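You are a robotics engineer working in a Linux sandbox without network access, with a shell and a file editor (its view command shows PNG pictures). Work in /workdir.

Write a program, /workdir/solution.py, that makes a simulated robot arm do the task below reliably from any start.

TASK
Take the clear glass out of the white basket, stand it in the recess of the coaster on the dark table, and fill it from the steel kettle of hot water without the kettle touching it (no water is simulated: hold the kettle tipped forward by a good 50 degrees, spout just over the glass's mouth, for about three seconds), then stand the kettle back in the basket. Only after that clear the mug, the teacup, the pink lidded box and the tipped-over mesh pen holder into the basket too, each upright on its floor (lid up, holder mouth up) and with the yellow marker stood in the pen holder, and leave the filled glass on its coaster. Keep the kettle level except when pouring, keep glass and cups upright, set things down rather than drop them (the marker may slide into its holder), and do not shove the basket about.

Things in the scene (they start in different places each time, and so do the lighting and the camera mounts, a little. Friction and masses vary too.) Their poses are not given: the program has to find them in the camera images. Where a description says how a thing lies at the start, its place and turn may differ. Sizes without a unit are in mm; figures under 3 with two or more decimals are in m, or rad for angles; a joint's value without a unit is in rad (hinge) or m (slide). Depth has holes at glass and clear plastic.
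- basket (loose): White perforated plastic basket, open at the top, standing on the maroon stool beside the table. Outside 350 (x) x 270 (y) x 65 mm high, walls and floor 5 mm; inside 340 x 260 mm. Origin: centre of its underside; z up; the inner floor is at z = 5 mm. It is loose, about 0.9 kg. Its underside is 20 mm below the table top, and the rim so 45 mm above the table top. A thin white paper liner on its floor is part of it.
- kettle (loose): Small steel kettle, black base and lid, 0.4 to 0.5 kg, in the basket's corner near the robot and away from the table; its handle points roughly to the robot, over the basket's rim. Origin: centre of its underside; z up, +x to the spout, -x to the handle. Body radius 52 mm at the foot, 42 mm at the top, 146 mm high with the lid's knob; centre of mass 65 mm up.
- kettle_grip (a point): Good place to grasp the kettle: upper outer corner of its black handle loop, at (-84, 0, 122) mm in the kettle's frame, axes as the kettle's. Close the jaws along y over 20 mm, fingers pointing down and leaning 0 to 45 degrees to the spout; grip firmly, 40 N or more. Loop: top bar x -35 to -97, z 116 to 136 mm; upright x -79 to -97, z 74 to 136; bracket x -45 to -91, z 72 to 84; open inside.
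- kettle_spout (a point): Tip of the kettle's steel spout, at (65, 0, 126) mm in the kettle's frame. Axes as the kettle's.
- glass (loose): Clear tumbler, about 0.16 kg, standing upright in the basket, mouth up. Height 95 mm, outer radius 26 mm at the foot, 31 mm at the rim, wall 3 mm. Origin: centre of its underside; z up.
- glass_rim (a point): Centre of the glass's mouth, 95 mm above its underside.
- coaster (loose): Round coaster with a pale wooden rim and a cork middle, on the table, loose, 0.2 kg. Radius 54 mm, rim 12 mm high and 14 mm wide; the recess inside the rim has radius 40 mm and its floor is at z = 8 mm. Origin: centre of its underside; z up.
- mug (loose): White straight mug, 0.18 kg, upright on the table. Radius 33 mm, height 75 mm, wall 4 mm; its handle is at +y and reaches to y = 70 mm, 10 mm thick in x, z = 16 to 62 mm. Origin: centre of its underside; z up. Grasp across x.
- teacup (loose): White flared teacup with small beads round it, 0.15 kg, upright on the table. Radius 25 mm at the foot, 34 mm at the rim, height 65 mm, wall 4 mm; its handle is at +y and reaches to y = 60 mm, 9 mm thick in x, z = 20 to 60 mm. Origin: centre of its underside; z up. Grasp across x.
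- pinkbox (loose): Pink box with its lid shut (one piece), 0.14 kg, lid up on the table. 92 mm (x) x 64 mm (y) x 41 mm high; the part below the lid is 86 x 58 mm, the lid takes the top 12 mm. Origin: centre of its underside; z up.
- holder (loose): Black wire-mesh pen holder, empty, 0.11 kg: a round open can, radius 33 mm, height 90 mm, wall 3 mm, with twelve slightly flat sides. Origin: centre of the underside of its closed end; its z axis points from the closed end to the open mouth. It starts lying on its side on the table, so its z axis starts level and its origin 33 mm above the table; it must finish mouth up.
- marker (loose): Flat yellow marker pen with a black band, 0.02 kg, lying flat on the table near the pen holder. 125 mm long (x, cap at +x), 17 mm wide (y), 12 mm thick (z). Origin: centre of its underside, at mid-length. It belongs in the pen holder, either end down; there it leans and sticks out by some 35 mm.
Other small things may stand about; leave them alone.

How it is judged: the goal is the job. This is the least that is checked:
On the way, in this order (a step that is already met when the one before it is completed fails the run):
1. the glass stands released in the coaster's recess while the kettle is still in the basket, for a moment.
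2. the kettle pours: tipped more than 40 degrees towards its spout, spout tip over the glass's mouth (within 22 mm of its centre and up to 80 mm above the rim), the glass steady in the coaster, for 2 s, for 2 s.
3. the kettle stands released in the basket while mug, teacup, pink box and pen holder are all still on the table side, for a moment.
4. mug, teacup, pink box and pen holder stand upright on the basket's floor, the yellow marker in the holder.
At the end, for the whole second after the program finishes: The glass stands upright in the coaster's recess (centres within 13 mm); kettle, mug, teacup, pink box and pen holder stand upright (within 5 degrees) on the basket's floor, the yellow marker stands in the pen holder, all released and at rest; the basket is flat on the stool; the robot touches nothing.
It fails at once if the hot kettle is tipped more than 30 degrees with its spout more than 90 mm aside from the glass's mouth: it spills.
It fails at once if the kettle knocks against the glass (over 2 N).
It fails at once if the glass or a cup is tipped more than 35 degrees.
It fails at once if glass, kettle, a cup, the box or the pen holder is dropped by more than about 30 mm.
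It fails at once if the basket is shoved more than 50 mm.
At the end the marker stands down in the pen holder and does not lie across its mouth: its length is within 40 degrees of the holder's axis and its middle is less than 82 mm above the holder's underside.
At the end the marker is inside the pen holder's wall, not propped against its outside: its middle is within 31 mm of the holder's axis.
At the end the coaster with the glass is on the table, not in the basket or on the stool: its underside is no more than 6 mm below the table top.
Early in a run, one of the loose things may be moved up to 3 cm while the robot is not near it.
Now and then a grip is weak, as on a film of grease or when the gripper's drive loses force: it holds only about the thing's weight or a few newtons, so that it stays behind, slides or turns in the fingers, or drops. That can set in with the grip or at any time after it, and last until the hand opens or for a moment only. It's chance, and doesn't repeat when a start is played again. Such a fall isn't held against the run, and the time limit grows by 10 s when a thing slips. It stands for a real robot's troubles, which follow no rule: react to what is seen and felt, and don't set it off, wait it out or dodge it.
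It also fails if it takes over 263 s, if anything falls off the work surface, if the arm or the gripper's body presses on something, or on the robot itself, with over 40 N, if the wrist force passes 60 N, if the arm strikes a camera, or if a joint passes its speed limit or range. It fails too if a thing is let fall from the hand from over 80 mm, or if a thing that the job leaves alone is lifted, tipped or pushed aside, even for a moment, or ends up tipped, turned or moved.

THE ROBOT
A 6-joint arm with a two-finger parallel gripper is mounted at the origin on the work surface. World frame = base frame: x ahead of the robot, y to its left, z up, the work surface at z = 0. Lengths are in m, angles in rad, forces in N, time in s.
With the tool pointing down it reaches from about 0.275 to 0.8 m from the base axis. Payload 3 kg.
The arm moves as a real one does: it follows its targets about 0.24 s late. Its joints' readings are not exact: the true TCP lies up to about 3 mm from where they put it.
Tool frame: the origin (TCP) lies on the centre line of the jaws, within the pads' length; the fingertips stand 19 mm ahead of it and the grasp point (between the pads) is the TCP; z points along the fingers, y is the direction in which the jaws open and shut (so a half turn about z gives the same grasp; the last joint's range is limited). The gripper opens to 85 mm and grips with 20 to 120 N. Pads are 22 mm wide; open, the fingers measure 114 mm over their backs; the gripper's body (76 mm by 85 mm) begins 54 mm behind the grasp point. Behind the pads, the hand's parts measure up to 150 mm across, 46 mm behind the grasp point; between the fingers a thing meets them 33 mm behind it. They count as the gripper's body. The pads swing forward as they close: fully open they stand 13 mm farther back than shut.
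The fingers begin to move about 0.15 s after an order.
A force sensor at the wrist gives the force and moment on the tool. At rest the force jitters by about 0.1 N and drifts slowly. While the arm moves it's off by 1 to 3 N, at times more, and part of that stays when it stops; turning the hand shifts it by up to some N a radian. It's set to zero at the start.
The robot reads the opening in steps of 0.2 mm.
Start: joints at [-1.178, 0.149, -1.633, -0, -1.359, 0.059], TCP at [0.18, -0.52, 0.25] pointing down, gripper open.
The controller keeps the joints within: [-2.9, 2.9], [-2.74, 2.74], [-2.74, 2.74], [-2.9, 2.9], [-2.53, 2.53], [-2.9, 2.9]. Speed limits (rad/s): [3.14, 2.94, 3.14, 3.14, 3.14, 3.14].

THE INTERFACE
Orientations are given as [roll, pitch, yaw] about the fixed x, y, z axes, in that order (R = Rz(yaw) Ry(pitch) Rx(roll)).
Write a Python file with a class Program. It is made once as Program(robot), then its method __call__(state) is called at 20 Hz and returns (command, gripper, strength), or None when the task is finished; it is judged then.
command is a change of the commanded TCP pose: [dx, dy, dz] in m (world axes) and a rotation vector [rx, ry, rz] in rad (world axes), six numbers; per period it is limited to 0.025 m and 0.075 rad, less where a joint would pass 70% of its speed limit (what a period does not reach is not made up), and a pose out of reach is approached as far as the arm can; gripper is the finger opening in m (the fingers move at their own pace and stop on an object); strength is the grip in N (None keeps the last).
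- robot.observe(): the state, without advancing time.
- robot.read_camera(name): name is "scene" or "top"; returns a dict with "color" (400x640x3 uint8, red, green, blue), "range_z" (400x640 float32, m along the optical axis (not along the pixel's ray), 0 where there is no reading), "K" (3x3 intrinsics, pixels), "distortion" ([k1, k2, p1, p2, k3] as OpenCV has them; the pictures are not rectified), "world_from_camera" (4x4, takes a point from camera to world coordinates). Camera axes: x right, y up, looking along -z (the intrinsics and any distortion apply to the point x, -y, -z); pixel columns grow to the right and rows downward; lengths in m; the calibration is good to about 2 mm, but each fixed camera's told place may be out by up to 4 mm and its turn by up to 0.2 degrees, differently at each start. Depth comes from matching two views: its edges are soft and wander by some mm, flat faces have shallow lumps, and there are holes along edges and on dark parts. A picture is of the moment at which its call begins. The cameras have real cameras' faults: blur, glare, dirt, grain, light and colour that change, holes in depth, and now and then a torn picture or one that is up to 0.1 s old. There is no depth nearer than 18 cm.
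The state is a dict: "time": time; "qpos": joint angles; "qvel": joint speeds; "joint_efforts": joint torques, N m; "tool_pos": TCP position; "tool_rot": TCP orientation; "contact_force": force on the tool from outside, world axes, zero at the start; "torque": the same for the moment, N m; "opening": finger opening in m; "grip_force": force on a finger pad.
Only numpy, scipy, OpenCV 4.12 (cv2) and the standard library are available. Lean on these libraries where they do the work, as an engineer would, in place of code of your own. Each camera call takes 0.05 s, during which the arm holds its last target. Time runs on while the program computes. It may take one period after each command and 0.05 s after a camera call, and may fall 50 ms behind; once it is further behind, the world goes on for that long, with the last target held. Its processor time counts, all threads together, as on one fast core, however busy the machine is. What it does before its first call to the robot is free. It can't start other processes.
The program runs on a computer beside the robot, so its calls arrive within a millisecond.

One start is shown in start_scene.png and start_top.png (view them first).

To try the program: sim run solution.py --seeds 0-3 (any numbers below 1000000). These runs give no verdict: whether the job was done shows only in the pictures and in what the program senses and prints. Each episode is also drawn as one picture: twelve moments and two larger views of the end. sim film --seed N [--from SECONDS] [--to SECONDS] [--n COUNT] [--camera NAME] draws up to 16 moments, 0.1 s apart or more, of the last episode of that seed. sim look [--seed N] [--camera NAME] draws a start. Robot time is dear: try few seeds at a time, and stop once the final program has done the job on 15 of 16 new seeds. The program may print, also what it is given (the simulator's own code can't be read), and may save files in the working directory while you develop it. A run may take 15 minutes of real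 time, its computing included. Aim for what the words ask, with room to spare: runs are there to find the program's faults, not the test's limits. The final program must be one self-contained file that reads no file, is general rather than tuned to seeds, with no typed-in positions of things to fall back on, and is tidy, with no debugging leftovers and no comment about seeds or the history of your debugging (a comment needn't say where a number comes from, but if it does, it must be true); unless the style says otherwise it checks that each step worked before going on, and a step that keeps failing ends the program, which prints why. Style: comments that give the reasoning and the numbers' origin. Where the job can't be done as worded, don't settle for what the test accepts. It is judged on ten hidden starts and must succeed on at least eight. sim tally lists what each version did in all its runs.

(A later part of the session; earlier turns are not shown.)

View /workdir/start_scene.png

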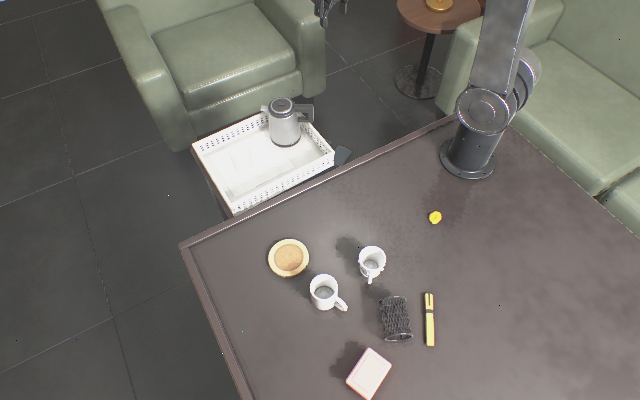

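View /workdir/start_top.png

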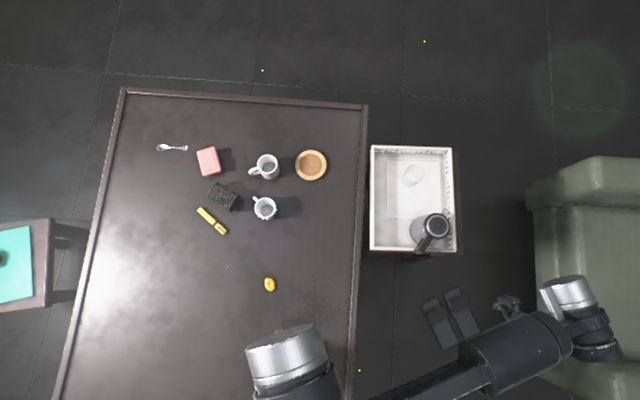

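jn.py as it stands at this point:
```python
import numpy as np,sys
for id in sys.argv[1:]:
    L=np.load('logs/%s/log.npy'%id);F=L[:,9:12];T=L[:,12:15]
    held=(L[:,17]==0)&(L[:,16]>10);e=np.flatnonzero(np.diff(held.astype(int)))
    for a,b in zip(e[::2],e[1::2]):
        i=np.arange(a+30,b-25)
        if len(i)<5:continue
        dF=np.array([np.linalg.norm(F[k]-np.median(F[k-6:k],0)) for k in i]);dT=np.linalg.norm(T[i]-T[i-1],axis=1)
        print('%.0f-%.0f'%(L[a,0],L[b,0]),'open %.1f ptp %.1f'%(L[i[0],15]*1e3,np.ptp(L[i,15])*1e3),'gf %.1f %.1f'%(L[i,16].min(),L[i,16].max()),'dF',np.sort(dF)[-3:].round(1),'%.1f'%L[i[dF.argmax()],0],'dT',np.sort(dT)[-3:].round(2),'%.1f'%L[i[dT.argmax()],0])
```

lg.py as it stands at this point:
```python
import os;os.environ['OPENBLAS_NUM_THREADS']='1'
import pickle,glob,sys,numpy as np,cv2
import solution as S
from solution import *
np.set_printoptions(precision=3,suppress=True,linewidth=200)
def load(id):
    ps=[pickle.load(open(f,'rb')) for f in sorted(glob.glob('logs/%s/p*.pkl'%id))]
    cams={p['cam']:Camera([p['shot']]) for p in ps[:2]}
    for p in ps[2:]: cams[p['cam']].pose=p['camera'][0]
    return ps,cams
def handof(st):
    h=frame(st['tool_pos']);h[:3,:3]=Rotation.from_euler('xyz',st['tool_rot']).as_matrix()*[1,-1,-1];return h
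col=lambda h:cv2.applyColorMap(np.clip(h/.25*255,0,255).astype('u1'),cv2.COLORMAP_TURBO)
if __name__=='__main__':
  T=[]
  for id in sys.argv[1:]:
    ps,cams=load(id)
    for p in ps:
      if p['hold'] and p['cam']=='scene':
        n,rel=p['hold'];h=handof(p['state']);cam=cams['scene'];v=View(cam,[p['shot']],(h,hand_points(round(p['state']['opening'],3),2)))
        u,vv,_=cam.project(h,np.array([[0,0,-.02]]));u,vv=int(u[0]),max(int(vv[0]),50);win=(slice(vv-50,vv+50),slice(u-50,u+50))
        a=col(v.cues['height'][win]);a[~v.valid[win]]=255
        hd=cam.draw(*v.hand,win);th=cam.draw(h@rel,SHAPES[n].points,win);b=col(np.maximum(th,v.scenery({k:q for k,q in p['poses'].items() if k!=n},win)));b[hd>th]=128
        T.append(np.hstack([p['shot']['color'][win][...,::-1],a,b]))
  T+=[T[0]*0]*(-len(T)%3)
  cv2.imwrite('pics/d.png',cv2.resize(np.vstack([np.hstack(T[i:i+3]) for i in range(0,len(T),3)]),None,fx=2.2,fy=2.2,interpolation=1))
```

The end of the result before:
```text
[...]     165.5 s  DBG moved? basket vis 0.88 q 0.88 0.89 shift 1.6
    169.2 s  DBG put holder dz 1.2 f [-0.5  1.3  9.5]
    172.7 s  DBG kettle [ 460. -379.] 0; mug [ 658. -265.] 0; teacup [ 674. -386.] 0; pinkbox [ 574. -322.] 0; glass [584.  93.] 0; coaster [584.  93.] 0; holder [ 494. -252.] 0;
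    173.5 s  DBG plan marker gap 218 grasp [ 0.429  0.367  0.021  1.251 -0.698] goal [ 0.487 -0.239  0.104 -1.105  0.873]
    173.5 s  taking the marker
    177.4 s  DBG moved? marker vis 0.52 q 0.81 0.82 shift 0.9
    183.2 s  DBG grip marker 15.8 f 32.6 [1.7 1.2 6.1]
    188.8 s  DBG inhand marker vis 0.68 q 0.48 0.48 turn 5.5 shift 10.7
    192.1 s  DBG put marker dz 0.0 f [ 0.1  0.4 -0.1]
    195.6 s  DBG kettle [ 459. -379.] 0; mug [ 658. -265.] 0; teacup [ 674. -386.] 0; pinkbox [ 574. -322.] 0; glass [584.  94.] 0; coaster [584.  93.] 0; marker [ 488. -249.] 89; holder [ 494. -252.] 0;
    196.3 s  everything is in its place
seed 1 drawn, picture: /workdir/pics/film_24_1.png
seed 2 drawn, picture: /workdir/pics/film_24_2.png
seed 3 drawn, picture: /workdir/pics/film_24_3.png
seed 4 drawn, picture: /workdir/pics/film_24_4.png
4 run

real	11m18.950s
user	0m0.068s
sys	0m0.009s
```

View /workdir/pics/film_24_3.png

```bash
cd /workdir; python3 jn.py 729461_223075 747482_223080 746055_223081 743840_223081; python3 lg.py 746055_223081 747482_223080; sim film --seed 2 --from 31 --to 41 --n 6 --camera top
```

View /workdir/pics/d.png

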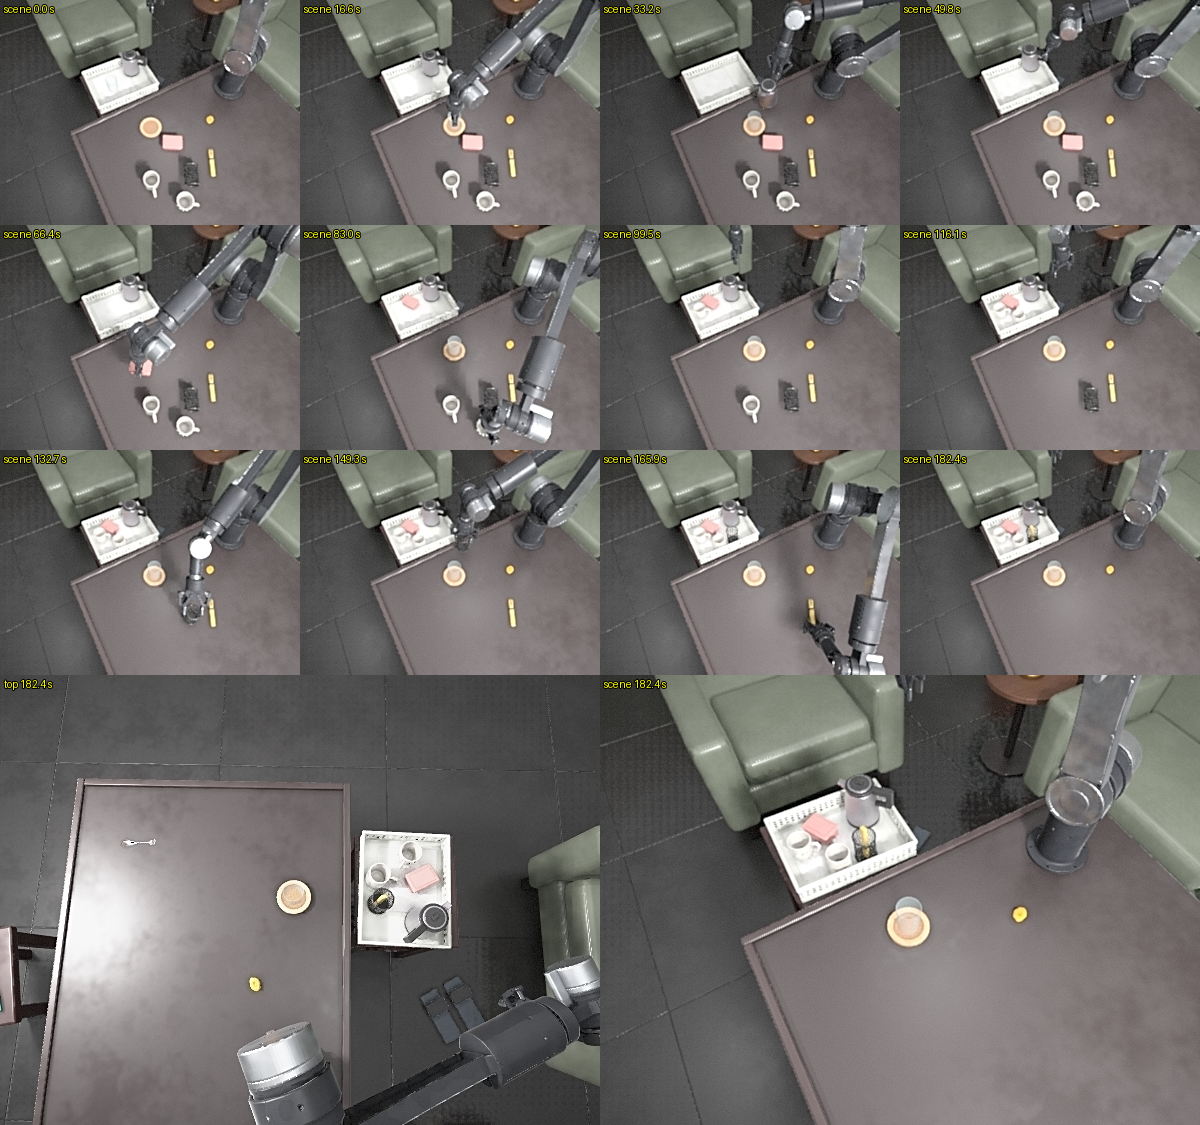

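```text
10-18 open 59.6 ptp 0.0 gf 26.2 26.2 dF [1.4 1.5 1.6] 13.5 dT [0.05 0.06 0.07] 14.9
28-53 open 18.1 ptp 0.0 gf 106.8 107.2 dF [1.8 1.9 2.1] 47.0 dT [0.21 0.25 0.41] 46.9
63-72 open 63.5 ptp 0.0 gf 26.7 26.7 dF [2.1 2.6 2.7] 66.3 dT [0.04 0.04 0.06] 65.2
83-91 open 65.2 ptp 0.0 gf 27.0 27.0 dF [1.5 1.7 1.8] 85.7 dT [0.05 0.05 0.09] 84.4
102-112 open 64.1 ptp 0.0 gf 27.7 27.8 dF [2.2 2.3 2.4] 105.3 dT [0.06 0.08 0.08] 104.1
123-129 open 65.4 ptp 0.0 gf 35.0 35.0 dF [1.3 1.5 1.5] 125.9 dT [0.06 0.06 0.06] 125.3
141-150 open 67.2 ptp 0.0 gf 33.9 33.9 dF [2.1 2.1 2.7] 144.8 dT [0.08 0.1  0.1 ] 144.3
164-173 open 15.8 ptp 0.0 gf 32.0 32.0 dF [2.1 2.2 2.4] 168.4 dT [0.05 0.05 0.08] 165.9
10-16 open 61.4 ptp 0.0 gf 26.5 26.5 dF [1.7 1.7 1.7] 12.9 dT [0.03 0.04 0.09] 11.6
27-48 open 18.3 ptp 0.0 gf 107.2 107.4 dF [2.  2.4 2.7] 32.6 dT [0.19 0.28 0.36] 32.6
58-66 open 63.5 ptp 0.0 gf 26.8 26.8 dF [1.6 1.7 2. ] 61.4 dT [0.05 0.08 0.09] 59.8
78-87 open 65.4 ptp 0.0 gf 26.7 26.7 dF [1.8 1.9 2.2] 81.5 dT [0.04 0.05 0.05] 79.4
98-107 open 64.1 ptp 0.0 gf 29.7 29.8 dF [1.8 1.9 2. ] 102.8 dT [0.07 0.08 0.1 ] 101.7
118-125 open 65.4 ptp 0.0 gf 35.6 35.7 dF [1.4 1.5 1.5] 121.5 dT [0.05 0.05 0.06] 121.1
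136-146 open 65.8 ptp 0.0 gf 33.6 33.6 dF [1.5 1.6 1.7] 138.2 dT [0.05 0.05 0.1 ] 137.9
159-168 open 15.8 ptp 0.0 gf 32.0 32.1 dF [1.8 1.9 1.9] 164.2 dT [0.04 0.04 0.05] 165.6
10-18 open 61.4 ptp 0.0 gf 26.5 26.5 dF [1.5 1.5 1.7] 13.3 dT [0.04 0.06 0.07] 11.8
28-52 open 18.1 ptp 0.0 gf 107.4 107.6 dF [2.1 2.3 2.4] 33.9 dT [0.23 0.24 0.26] 33.9
63-73 open 63.5 ptp 0.0 gf 26.8 26.8 dF [2.  2.4 2.7] 68.4 dT [0.05 0.05 0.06] 68.4
84-94 open 65.0 ptp 0.0 gf 30.8 30.8 dF [1.6 1.7 1.8] 87.6 dT [0.03 0.03 0.04] 86.6
105-114 open 64.1 ptp 0.2 gf 27.0 30.2 dF [1.8 2.  3.2] 107.2 dT [0.09 0.1  0.13] 111.9
125-134 open 65.4 ptp 0.0 gf 34.4 34.4 dF [1.4 1.7 1.7] 129.5 dT [0.05 0.06 0.09] 127.8
146-154 open 66.6 ptp 0.0 gf 33.8 33.8 dF [1.6 1.6 1.9] 148.8 dT [0.04 0.06 0.08] 147.0
168-177 open 15.8 ptp 0.0 gf 31.9 32.0 dF [2.  2.  2.5] 172.3 dT [0.04 0.05 0.08] 171.9
10-19 open 59.8 ptp 0.0 gf 26.3 26.3 dF [1.6 1.7 1.9] 14.1 dT [0.05 0.05 0.06] 12.2
29-55 open 18.3 ptp 0.0 gf 107.4 107.8 dF [1.8 1.8 2.3] 41.0 dT [0.28 0.3  0.33] 41.0
67-77 open 67.0 ptp 0.0 gf 27.3 27.3 dF [1.7 1.8 1.8] 70.5 dT [0.04 0.05 0.05] 72.2
89-97 open 63.7 ptp 0.0 gf 26.6 26.7 dF [1.6 1.7 1.8] 92.4 dT [0.03 0.04 0.08] 90.2
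108-117 open 64.3 ptp 0.0 gf 26.8 26.8 dF [2.2 2.3 2.3] 110.8 dT [0.06 0.06 0.09] 110.0
129-136 open 65.4 ptp 0.0 gf 33.3 33.5 dF [1.6 1.9 1.9] 130.8 dT [0.05 0.05 0.06] 131.2
160-169 open 66.2 ptp 0.0 gf 33.6 33.6 dF [2.  2.1 2.3] 163.4 dT [0.05 0.05 0.09] 162.1
183-192 open 15.8 ptp 0.0 gf 31.9 31.9 dF [1.9 2.4 2.4] 186.6 dT [0.06 0.06 0.06] 187.7
picture: /workdir/pics/part_1_2.png
Traceback (most recent call last):
  File "/workdir/lg.py", line 20, in <module>
    n,rel=p['hold'];h=handof(p['state']);cam=cams['scene'];v=View(cam,[p['shot']],(h,hand_points(round(p['state']['opening'],3),2)))
                                                             ~~~~^^^^^^^^^^^^^^^^^^^^^^^^^^^^^^^^^^^^^^^^^^^^^^^^^^^^^^^^^^^^^^^^^^^
TypeError: View.__init__() takes 3 positional arguments but 4 were given
```

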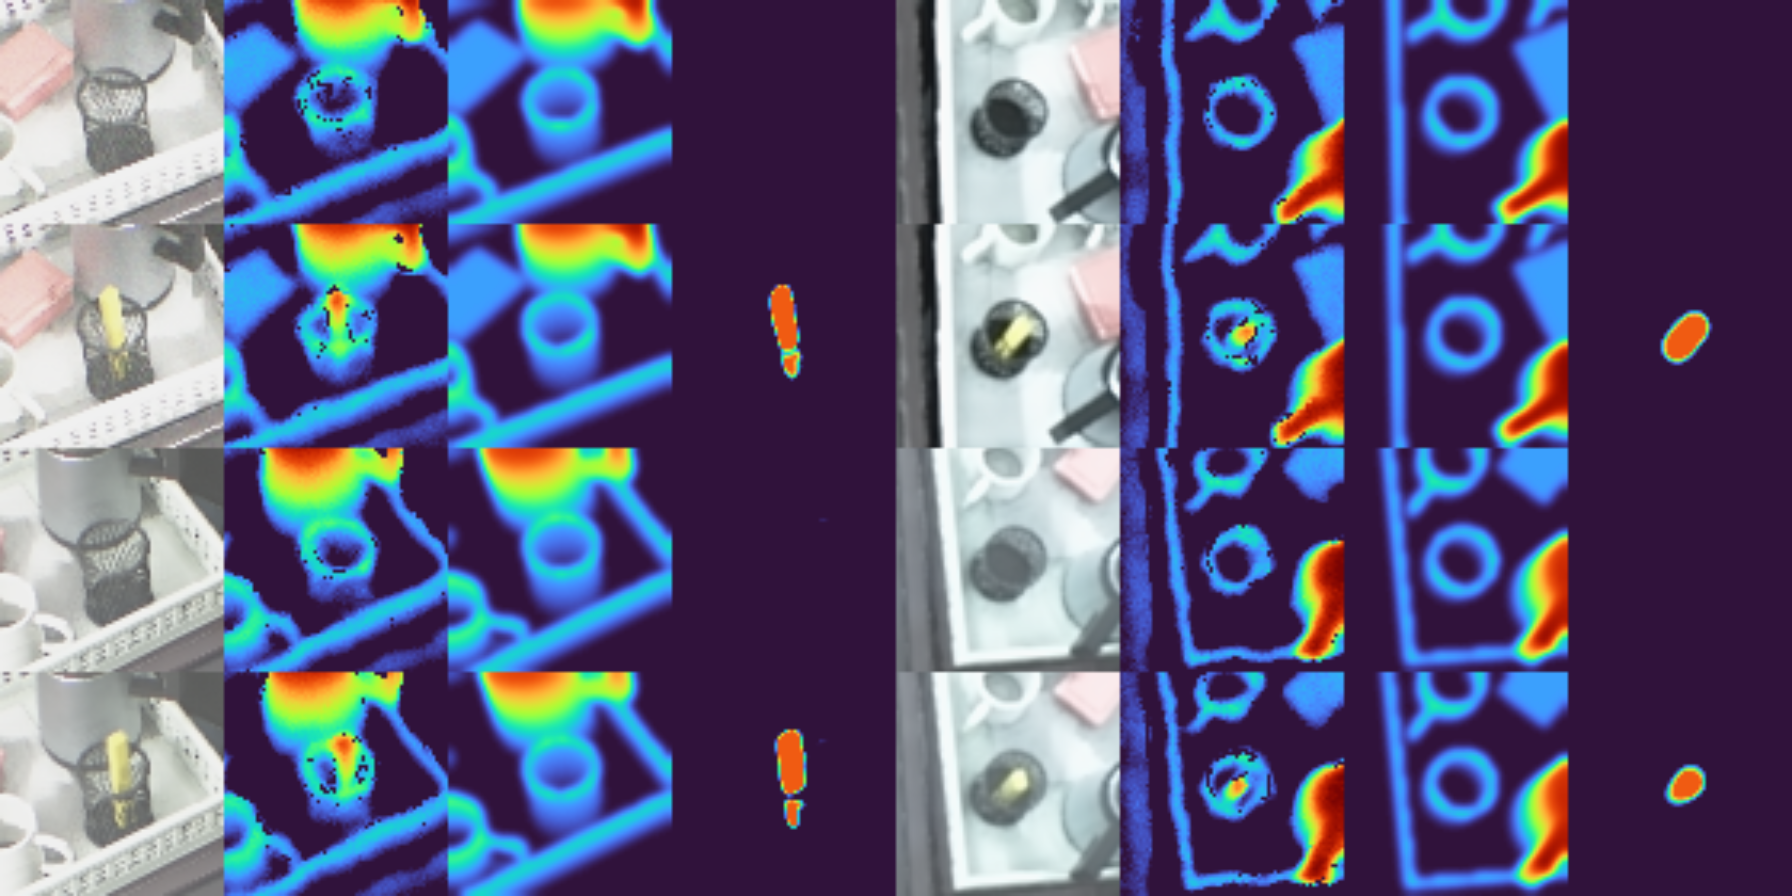

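View /workdir/pics/part_1_2.png

```bash
cd /workdir; sed -i "s/v=View(cam,\[p\['shot'\]\],(h,hand_points(round(p\['state'\]\['opening'\],3),2)))/v=View(cam,[p['shot']]);v.hand=(h,hand_points(round(p['state']['opening'],3),2))/; s/v.cues\['height'\]/v.height/; s/if p\['hold'\] and/if p['hold'] and p['hold'][0] in('kettle','marker') and/" lg.py; python3 lg.py 746055_223081 747482_223080 729461_223075; sim film --seed 2 --camera nosuch
```

View /workdir/pics/d.png

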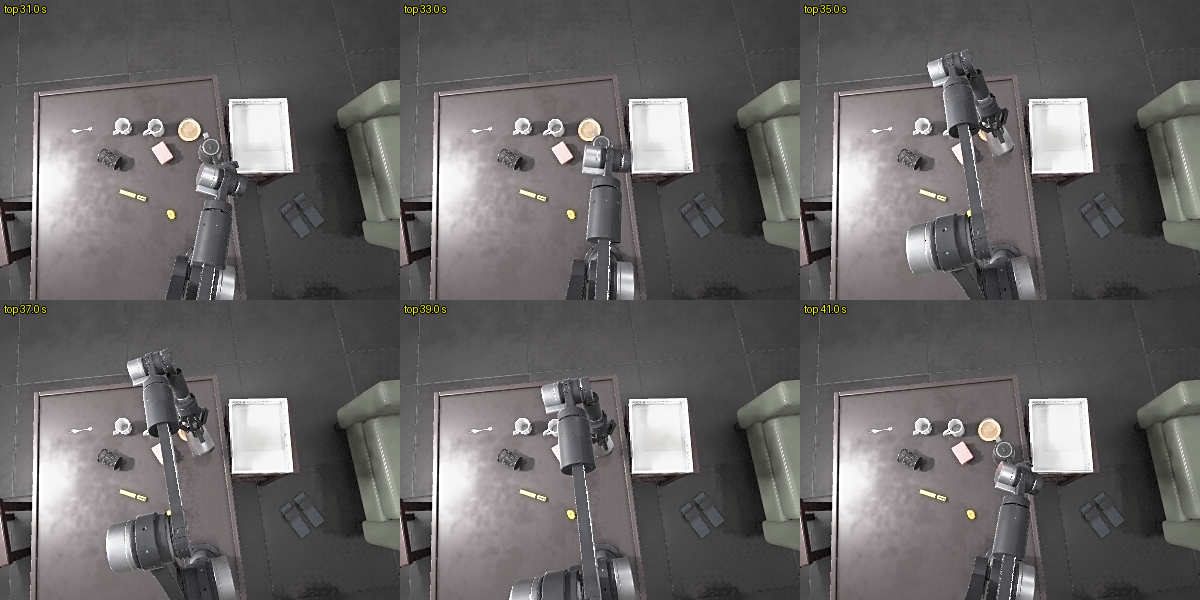

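```text
refused: cameras: scene, top
```

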